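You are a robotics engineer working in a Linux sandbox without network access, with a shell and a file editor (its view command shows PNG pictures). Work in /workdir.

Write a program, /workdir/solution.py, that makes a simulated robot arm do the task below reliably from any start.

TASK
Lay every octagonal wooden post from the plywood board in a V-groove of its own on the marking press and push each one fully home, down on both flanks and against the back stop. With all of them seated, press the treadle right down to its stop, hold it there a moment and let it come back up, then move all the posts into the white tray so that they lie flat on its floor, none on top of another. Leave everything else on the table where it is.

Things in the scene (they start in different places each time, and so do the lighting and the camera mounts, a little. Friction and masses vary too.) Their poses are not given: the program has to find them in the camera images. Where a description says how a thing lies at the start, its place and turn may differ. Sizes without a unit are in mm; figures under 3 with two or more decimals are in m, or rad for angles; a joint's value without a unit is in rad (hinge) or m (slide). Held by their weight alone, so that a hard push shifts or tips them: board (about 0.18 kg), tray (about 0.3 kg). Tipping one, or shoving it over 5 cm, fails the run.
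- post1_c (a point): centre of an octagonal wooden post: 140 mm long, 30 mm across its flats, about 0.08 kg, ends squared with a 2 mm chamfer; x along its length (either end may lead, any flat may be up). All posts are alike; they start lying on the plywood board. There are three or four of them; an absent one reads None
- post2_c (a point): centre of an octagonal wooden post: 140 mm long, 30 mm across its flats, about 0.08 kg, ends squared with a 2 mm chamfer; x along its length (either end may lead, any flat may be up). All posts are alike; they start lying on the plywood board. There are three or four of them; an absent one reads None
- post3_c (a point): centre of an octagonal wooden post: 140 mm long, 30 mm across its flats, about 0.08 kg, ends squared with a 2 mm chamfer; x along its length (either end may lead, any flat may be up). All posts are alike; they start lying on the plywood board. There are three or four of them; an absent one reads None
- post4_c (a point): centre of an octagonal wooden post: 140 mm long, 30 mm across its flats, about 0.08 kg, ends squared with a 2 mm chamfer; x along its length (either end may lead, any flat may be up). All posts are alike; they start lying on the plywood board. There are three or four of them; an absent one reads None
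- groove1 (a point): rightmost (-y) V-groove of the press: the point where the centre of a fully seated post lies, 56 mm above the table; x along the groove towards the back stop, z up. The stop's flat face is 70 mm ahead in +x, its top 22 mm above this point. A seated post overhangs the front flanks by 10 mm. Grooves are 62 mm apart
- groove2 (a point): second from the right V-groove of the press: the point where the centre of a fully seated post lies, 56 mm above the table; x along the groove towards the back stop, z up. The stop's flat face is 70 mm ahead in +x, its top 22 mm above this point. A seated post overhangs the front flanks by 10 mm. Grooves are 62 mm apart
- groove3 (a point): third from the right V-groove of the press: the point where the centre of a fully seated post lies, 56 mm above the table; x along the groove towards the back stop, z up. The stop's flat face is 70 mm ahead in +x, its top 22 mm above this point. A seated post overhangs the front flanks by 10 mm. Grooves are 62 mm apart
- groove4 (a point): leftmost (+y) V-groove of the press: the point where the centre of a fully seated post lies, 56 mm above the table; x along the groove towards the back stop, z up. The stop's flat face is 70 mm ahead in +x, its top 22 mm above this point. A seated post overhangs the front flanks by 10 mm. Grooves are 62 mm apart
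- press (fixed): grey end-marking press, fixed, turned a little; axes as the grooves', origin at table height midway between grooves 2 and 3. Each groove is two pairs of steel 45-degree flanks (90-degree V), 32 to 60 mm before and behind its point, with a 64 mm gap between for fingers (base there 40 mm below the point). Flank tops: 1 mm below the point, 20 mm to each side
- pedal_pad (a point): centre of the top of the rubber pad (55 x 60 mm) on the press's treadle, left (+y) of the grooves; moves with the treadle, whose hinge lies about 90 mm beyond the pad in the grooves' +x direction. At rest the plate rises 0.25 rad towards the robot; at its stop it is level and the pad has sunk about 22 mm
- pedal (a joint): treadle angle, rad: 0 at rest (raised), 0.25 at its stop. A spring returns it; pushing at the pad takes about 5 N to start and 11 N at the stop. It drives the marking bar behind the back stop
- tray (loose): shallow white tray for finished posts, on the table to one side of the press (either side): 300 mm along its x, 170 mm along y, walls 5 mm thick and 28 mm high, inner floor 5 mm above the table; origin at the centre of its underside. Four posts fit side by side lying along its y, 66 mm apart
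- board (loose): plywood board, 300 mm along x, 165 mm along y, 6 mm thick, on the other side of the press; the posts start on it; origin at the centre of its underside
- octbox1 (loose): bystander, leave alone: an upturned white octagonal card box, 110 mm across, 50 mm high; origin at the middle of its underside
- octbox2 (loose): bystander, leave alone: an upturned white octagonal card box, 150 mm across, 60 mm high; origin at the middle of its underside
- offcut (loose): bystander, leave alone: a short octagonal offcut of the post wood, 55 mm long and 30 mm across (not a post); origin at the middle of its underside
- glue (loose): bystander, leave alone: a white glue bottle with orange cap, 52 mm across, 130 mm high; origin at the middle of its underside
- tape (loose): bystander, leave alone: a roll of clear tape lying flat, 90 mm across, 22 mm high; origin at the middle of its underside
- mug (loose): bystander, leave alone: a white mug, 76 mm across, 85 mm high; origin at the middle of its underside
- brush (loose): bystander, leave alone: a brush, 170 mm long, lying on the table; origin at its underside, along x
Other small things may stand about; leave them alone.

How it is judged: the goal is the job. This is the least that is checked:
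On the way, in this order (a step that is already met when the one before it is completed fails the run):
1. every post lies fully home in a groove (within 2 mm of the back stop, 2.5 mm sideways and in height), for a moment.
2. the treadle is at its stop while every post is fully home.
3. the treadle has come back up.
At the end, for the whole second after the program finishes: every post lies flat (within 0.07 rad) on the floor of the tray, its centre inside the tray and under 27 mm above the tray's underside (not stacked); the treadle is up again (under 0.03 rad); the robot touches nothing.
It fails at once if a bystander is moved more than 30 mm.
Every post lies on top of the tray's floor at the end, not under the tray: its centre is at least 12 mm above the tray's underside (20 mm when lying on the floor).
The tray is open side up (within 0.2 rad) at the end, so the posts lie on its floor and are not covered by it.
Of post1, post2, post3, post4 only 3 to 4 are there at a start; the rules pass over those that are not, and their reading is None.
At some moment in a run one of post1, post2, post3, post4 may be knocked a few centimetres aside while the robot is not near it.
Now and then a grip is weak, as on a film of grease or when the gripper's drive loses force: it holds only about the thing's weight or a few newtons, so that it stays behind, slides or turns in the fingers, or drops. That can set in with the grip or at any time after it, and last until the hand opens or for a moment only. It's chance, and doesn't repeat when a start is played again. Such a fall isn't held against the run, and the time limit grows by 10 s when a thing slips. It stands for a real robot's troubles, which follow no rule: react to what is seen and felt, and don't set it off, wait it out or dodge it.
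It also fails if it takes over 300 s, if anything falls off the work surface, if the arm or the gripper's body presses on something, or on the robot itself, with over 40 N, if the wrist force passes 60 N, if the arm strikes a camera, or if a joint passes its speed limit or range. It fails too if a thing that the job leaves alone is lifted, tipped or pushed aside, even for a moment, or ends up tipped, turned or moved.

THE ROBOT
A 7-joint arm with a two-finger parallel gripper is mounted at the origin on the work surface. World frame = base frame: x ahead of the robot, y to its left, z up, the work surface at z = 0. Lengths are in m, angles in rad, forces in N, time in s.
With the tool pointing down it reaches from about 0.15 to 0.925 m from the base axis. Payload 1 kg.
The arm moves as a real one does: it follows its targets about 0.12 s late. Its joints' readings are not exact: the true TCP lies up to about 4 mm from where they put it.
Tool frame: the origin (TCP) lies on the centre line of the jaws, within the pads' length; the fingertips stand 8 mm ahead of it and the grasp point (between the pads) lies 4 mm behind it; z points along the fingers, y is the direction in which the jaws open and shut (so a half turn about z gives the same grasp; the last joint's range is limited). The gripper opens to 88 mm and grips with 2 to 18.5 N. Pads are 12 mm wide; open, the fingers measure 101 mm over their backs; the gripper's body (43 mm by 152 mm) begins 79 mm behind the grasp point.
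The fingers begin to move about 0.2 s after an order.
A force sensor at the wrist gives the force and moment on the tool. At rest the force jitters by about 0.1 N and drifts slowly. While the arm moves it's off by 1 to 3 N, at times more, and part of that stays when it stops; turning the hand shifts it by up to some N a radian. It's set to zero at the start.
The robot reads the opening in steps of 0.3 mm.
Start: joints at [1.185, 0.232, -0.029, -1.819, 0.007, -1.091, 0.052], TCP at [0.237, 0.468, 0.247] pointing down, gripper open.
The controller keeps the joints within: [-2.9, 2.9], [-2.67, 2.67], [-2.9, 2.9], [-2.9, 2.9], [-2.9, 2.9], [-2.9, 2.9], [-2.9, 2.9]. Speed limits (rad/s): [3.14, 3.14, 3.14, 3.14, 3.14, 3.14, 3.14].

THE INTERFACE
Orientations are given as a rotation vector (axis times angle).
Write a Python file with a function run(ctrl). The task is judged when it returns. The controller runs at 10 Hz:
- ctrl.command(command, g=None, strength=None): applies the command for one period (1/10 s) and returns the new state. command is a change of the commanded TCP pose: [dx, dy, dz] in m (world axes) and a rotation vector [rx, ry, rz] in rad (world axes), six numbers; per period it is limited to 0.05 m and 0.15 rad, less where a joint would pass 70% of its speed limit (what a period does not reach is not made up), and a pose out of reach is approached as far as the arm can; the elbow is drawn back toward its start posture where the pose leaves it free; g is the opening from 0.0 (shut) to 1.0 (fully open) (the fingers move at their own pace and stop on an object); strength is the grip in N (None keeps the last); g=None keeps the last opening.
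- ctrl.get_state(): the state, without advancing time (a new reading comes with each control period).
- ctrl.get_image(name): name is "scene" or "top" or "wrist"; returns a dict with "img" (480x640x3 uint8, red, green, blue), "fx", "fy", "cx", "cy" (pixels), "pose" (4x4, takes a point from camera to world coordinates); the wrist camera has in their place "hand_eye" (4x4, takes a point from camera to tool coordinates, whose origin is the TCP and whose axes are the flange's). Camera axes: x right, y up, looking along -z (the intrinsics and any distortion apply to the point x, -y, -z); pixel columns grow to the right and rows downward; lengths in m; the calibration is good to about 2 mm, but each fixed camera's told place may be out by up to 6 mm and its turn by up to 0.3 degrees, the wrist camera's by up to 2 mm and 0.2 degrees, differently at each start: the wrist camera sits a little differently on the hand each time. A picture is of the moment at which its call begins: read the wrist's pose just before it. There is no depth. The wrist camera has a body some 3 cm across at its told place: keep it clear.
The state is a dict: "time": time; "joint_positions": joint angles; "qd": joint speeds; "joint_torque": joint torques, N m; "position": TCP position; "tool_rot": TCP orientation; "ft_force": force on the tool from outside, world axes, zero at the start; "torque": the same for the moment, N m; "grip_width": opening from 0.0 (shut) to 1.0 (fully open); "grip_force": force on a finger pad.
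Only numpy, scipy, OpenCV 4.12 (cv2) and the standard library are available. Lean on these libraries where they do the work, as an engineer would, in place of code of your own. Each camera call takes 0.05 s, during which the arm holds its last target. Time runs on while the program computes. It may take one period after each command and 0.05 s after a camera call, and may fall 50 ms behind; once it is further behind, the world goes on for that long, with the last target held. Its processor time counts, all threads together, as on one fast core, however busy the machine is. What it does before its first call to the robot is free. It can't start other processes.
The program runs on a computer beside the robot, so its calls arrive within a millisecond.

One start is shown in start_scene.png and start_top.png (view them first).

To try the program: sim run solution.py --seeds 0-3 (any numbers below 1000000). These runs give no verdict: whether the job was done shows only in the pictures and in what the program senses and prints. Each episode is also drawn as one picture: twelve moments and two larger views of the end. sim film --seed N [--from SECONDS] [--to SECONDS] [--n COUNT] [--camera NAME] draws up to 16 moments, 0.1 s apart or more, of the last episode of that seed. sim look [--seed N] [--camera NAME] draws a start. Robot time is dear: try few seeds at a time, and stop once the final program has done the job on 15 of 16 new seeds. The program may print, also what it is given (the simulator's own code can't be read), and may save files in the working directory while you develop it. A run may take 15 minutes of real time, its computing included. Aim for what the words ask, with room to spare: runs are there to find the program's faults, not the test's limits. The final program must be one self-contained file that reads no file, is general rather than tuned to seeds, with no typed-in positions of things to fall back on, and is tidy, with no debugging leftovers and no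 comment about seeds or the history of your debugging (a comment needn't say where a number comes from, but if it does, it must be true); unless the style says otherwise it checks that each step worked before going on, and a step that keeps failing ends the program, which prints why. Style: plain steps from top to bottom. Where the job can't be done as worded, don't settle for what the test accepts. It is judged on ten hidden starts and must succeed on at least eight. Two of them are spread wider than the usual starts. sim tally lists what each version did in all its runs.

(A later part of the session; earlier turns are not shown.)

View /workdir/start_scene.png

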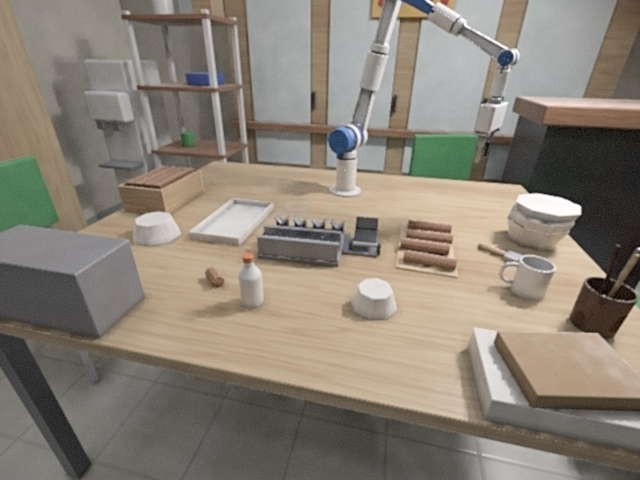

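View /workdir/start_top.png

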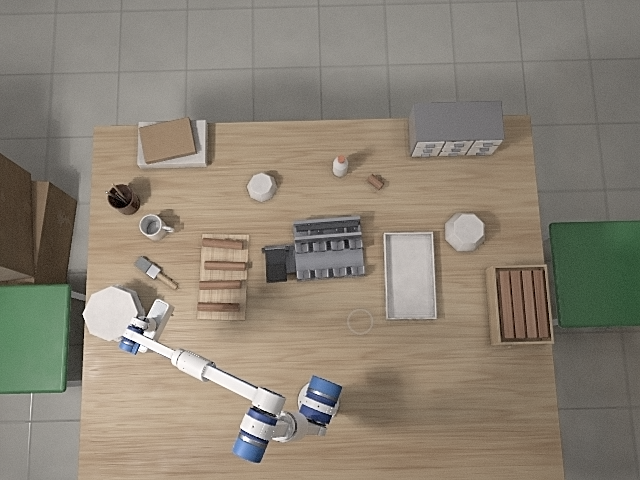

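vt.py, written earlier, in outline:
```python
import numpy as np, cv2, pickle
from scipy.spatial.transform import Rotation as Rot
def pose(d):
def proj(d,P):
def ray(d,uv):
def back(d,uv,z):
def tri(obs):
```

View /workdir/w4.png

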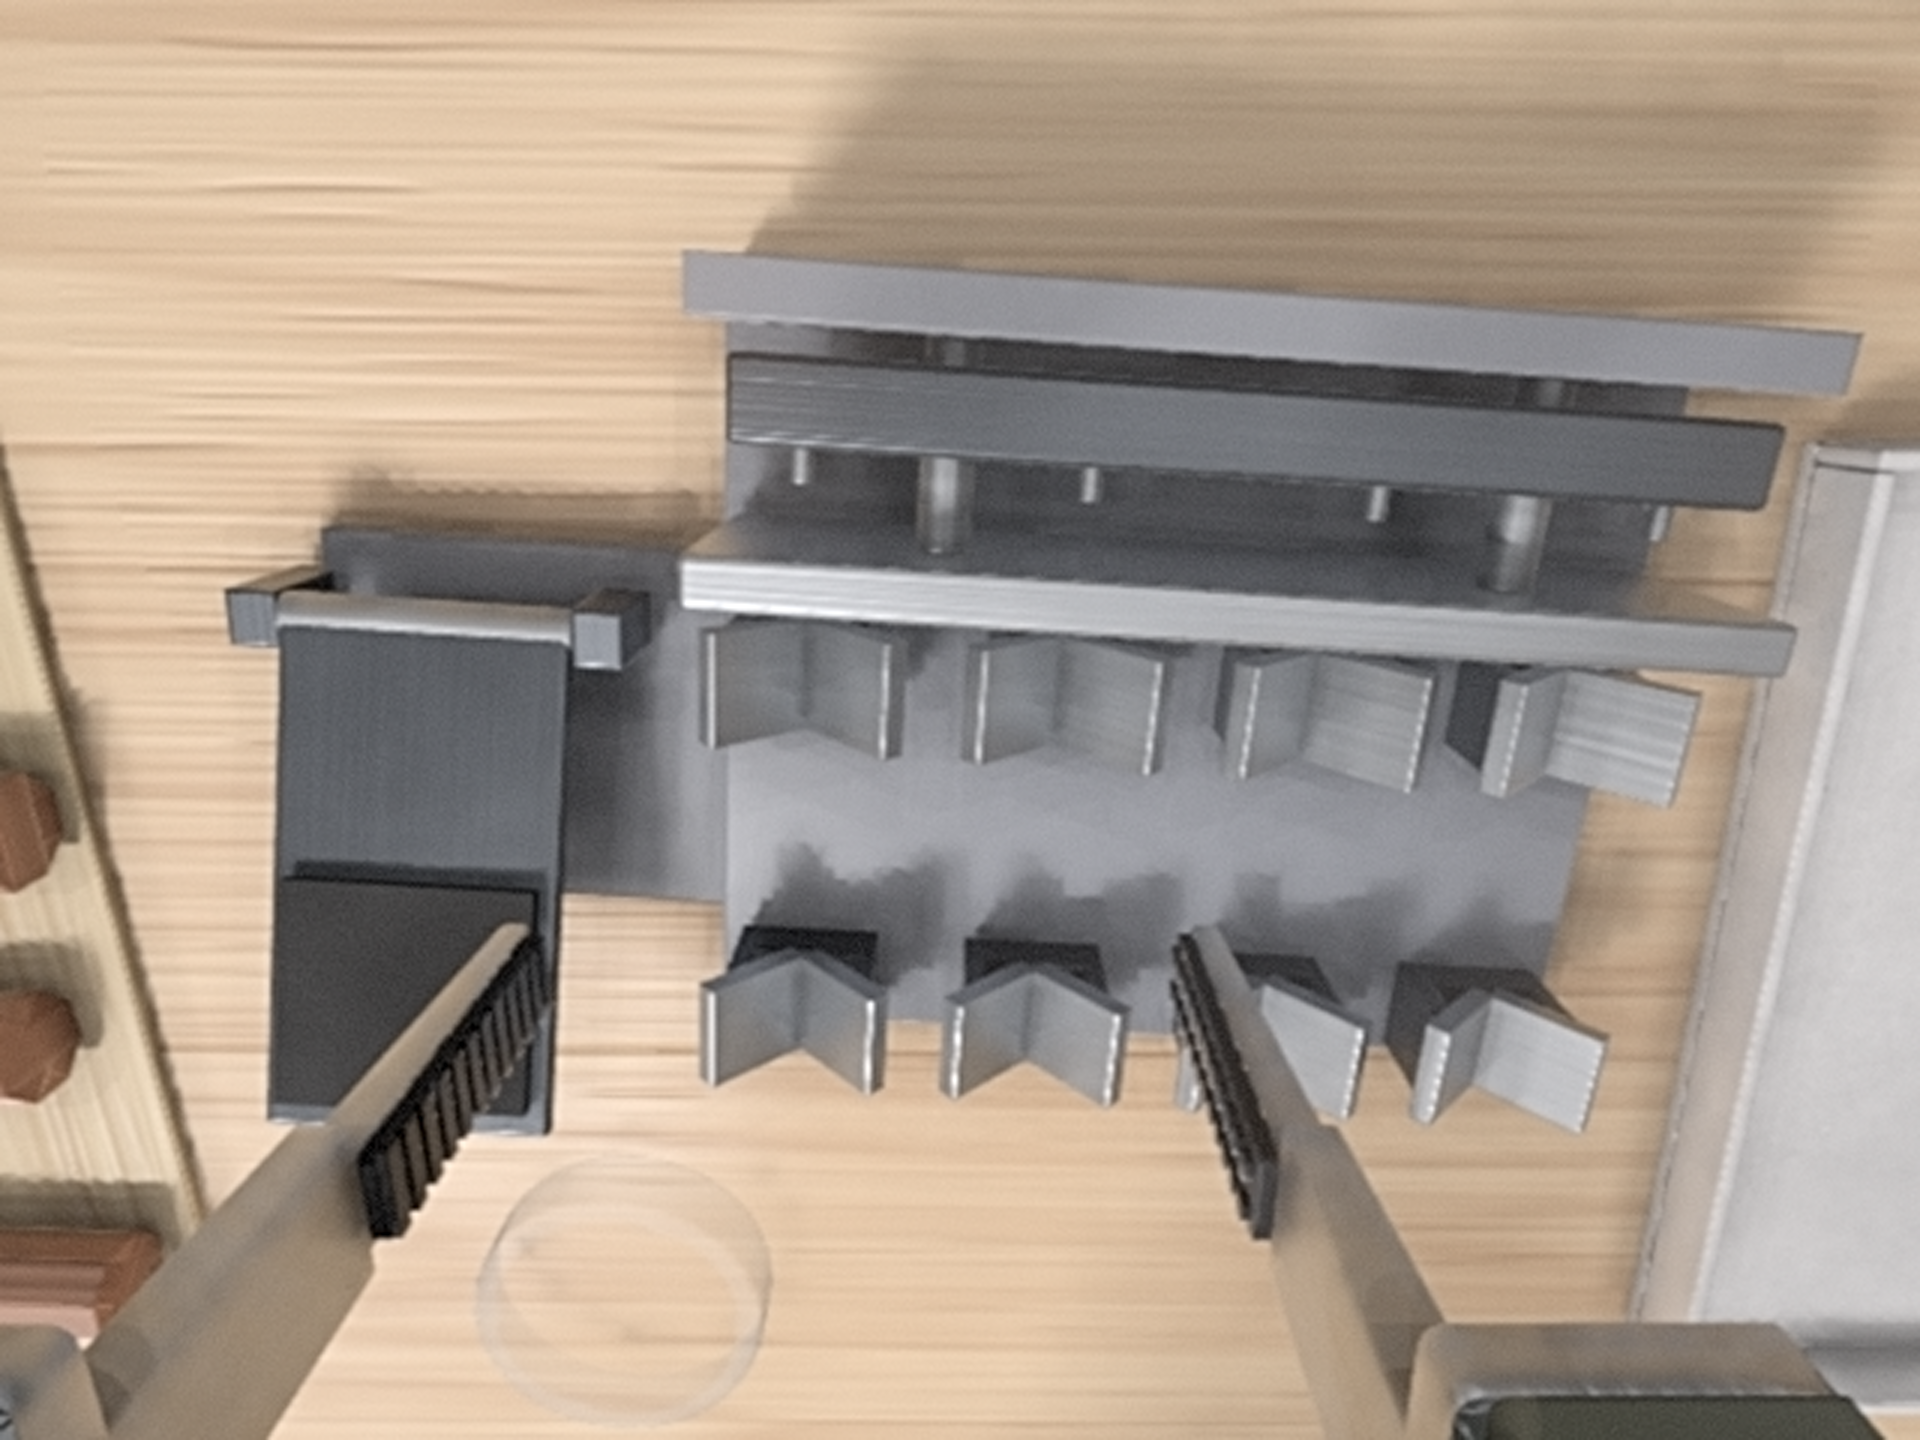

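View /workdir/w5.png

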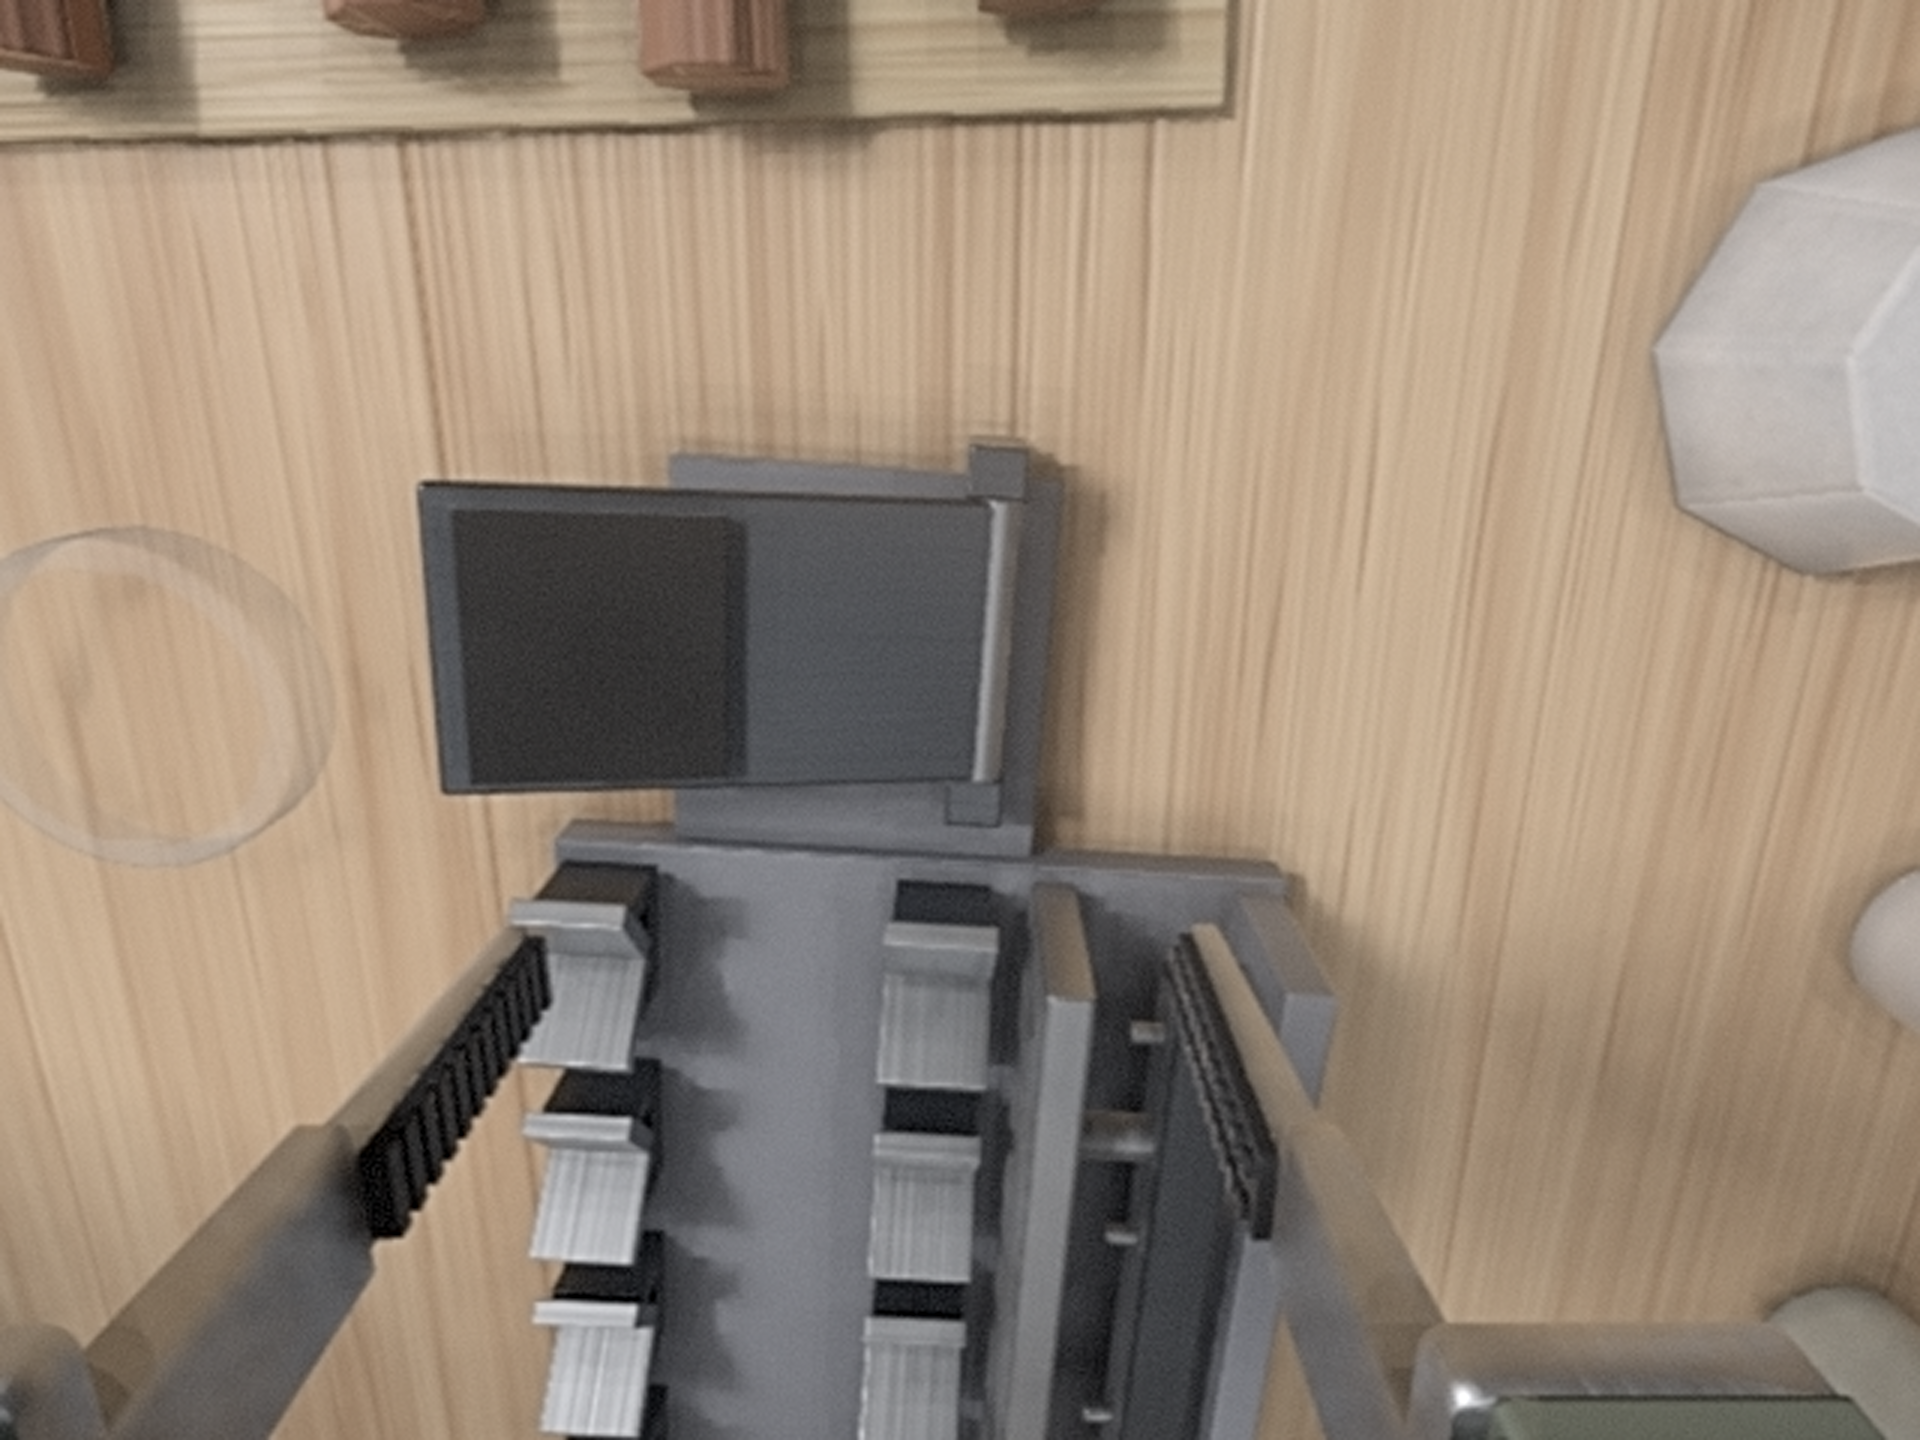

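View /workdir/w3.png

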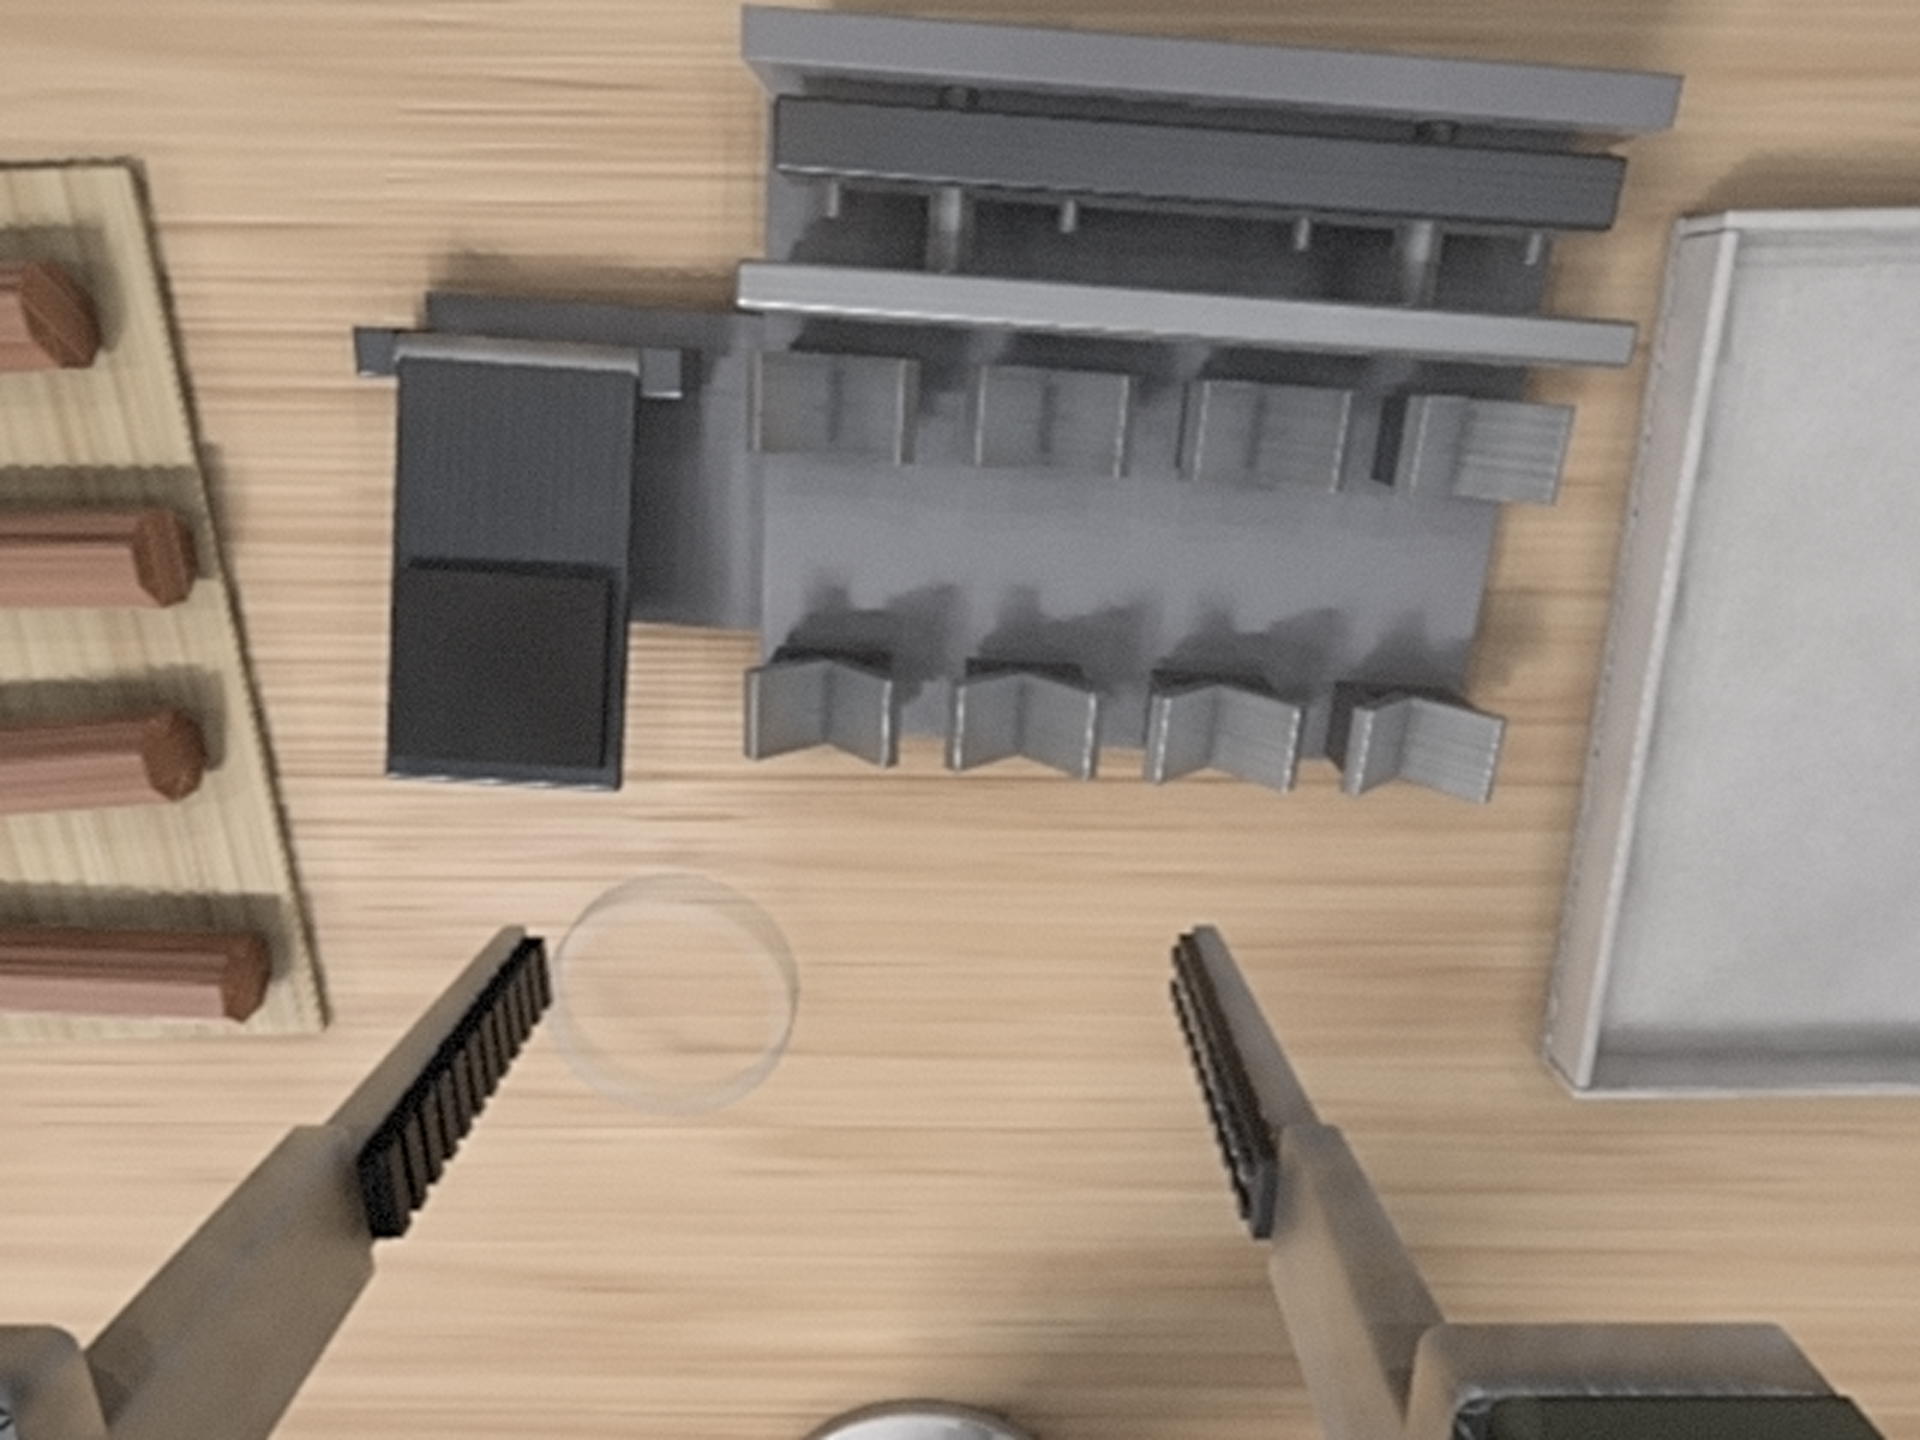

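```bash
cd /workdir; cat > t.py <<'E'
from vt import *
o=pickle.load(open('d/ex1_0.pkl','rb')); w=[d for d in o if d['name']=='wrist']
f=lambda u,v:np.array([(u+.5)/3-.5,(v+.5)/3-.5])
g=lambda u,v:np.array([u,v-960.])
pts={
'stopFL':[(4,f(682,608)),(3,f(738,306)),(5,f(1047,998)),(6,g(237,1335))],
'stopBL':[(4,f(682,560)),(3,f(738,263)),(5,f(1093,1000)),],
'stopFR':[(4,f(1787,677)),(3,f(1630,365)),(6,g(254,975))],
'stopBR':[(4,f(1797,627)),(3,f(1637,323)),(6,g(237,973))],
'wallFL':[(4,f(684,315)),(3,f(742,57)),(5,f(1285,993))],
'wallBL':[(4,f(683,250)),(3,f(742,5)),(5,f(1337,996))],
'wallFR':[(4,f(1847,394)),(3,f(1674,128)),(6,g(153,968))],
'wallBR':[(4,f(1862,335)),(3,f(1683,75)),(6,g(132,967))],
'pedFL':[(4,f(268,1119)),(3,f(386,775)),(5,f(418,483))],
'pedFR':[(4,f(551,1134)),(3,f(621,790)),(5,f(442,794))],
'pedBL':[(4,f(278,625)),(3,f(398,358)),(5,f(990,500))],
'pedBR':[(4,f(568,641)),(3,f(637,374)),(5,f(972,780))],
'padBL':[(4,f(285,878)),(3,f(408,566)),(5,f(728,517))],
'padBR':[(4,f(535,892)),(3,f(609,577)),(5,f(728,775))],
'padFR':[(4,f(528,1114)),(3,f(602,767)),(5,f(471,783))],
'footBL':[(4,f(325,528)),(3,f(427,293)),(5,f(1063,481))],
'earBL':[(4,f(226,590)),(3,f(354,327)),(5,f(1028,443))],
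'fl4':[(4,f(710,1086)),(3,f(754,759)),(5,f(511,922))],
'fl1':[(4,f(1579,1131)),(3,f(1487,801)),(6,g(480,1001))],
'barFL':[(4,f(729,442)),(3,f(776,172))],
'barFR':[(4,f(1765,510)),(3,f(1612,230))],
}
pts['stopFL']=pts['stopFL'][:3]
R={}
for k,v in pts.items():
    p,e=tri([(w[i],uv) for i,uv in v]); R[k]=p; print(k,p,e)
d=R['stopFL']-R['stopFR']; yaw=np.arctan2(d[1],d[0])-np.pi/2
M=Rot.from_euler('z',yaw).as_matrix(); c=(R['stopFL']+R['stopFR'])/2-M@[.07,0,0]; c[2]=0
print(c,yaw)
for k in R: print(k,np.round((R[k]-c)@M*1e3,1))
ps=(c[0],c[1],yaw)
cv2.imwrite('m.png',np.vstack([np.hstack([rect(w[i],ps,z,(-.1,.17),(-.16,.25),.0005) for z in (.055,.078)]) for i in (3,4,6)]))
E
python3 t.py
```

View /workdir/m.png

```text
stopFL [0.5126 0.0435 0.0804] [array([0.5, 1.5]), array([0.1, 0.5]), array([ 1.9, -0.5])]
stopBL [0.5227 0.0429 0.0805] [array([0.3, 1. ]), array([0.2, 0.6]), array([ 1.4, -0.3])]
stopFR [ 0.4999 -0.1821  0.083 ] [array([ 1.6, -0.2]), array([ 0.1, -1.6]), array([2.8, 1.3])]
stopBR [ 0.5096 -0.1838  0.08  ] [array([ 1.2, -0.2]), array([ 0.1, -1.1]), array([2.1, 1.1])]
wallFL [0.569  0.0404 0.0735] [array([0.7, 1.3]), array([0.2, 1.8]), array([ 2.8, -0.2])]
wallBL [0.5806 0.0397 0.0736] [array([0.7, 1.5]), array([0.1, 0.9]), array([ 2. , -0.2])]
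wallFR [ 0.5551 -0.1872  0.0754] [array([ 1.9, -0.1]), array([-0.1, -1.5]), array([2.5, 1.1])]
wallBR [ 0.5664 -0.1875  0.0753] [array([ 1.9, -0.7]), array([ 0.1, -1. ]), array([2.5, 1.5])]
pedFL [0.3833 0.1569 0.0711] [array([0.2, 1.4]), array([-0. ,  0.3]), array([ 2.2, -0.5])]
pedFR [0.3779 0.0888 0.0696] [array([0.3, 1.3]), array([-0.1,  0.4]), array([ 2. , -0.6])]
pedBL [0.5    0.1498 0.0411] [array([0.9, 1.4]), array([-0. ,  0.4]), array([ 2. , -0.5])]
pedBR [0.4958 0.0812 0.0411] [array([0.6, 1.7]), array([0.1, 0.1]), array([ 1.7, -0.6])]
padBL [0.4429 0.1481 0.0588] [array([1.4, 0.6]), array([-1. ,  0.5]), array([ 1.5, -0.1])]
padBR [0.4395 0.0893 0.0596] [array([0.2, 0.7]), array([0. , 0.8]), array([ 1.7, -0.3])]
padFR [0.3862 0.0925 0.0727] [array([0.1, 1.2]), array([0.1, 0.5]), array([ 2. , -0.6])]
footBL [0.5189 0.151  0.0123] [array([0.2, 1.3]), array([0.5, 0.3]), array([ 1.7, -0.5])]
earBL [0.5084 0.1622 0.0387] [array([0.6, 0.8]), array([0. , 0.6]), array([ 1.6, -0.3])]
fl4 [0.384  0.0511 0.0584] [array([0.6, 1.1]), array([-0.3,  0. ]), array([ 1.1, -0.5])]
fl1 [ 0.3703 -0.1745  0.0559] [array([ 1.6, -0.8]), array([-0.7, -1.1]), array([3. , 0.9])]
barFL [0.5454 0.0344 0.0686] [array([0.3, 0.1]), array([-0.2, -0.1])]
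barFR [ 0.5316 -0.1799  0.0681] [array([ 0.2, -0.1]), array([-0.1,  0.1])]
[ 0.4364 -0.0653  0.    ] -0.056575622102487344
stopFL [ 70.  113.   80.4]
stopBL [ 80.1 112.9  80.5]
stopFR [  70. -113.   83.]
stopBR [  79.8 -114.2   80. ]
wallFL [126.5 113.   73.5]
wallBL [138.1 113.   73.6]
wallFR [ 125.5 -115.    75.4]
wallBR [ 136.7 -114.6   75.3]
pedFL [-65.5 218.9  71.1]
pedFR [-67.  150.5  69.6]
pedBL [ 51.4 218.3  41.1]
pedBR [ 51.1 149.7  41.1]
padBL [ -5.6 213.4  58.8]
padBR [ -5.6 154.5  59.6]
padFR [-59.  154.7  72.7]
footBL [ 70.2 220.7  12.3]
earBL [ 59.  231.2  38.7]
fl4 [-58.9 113.3  58.4]
fl1 [ -59.8 -112.7   55.9]
barFL [103.2 105.7  68.6]
barFR [ 101.6 -109.    68.1]
```

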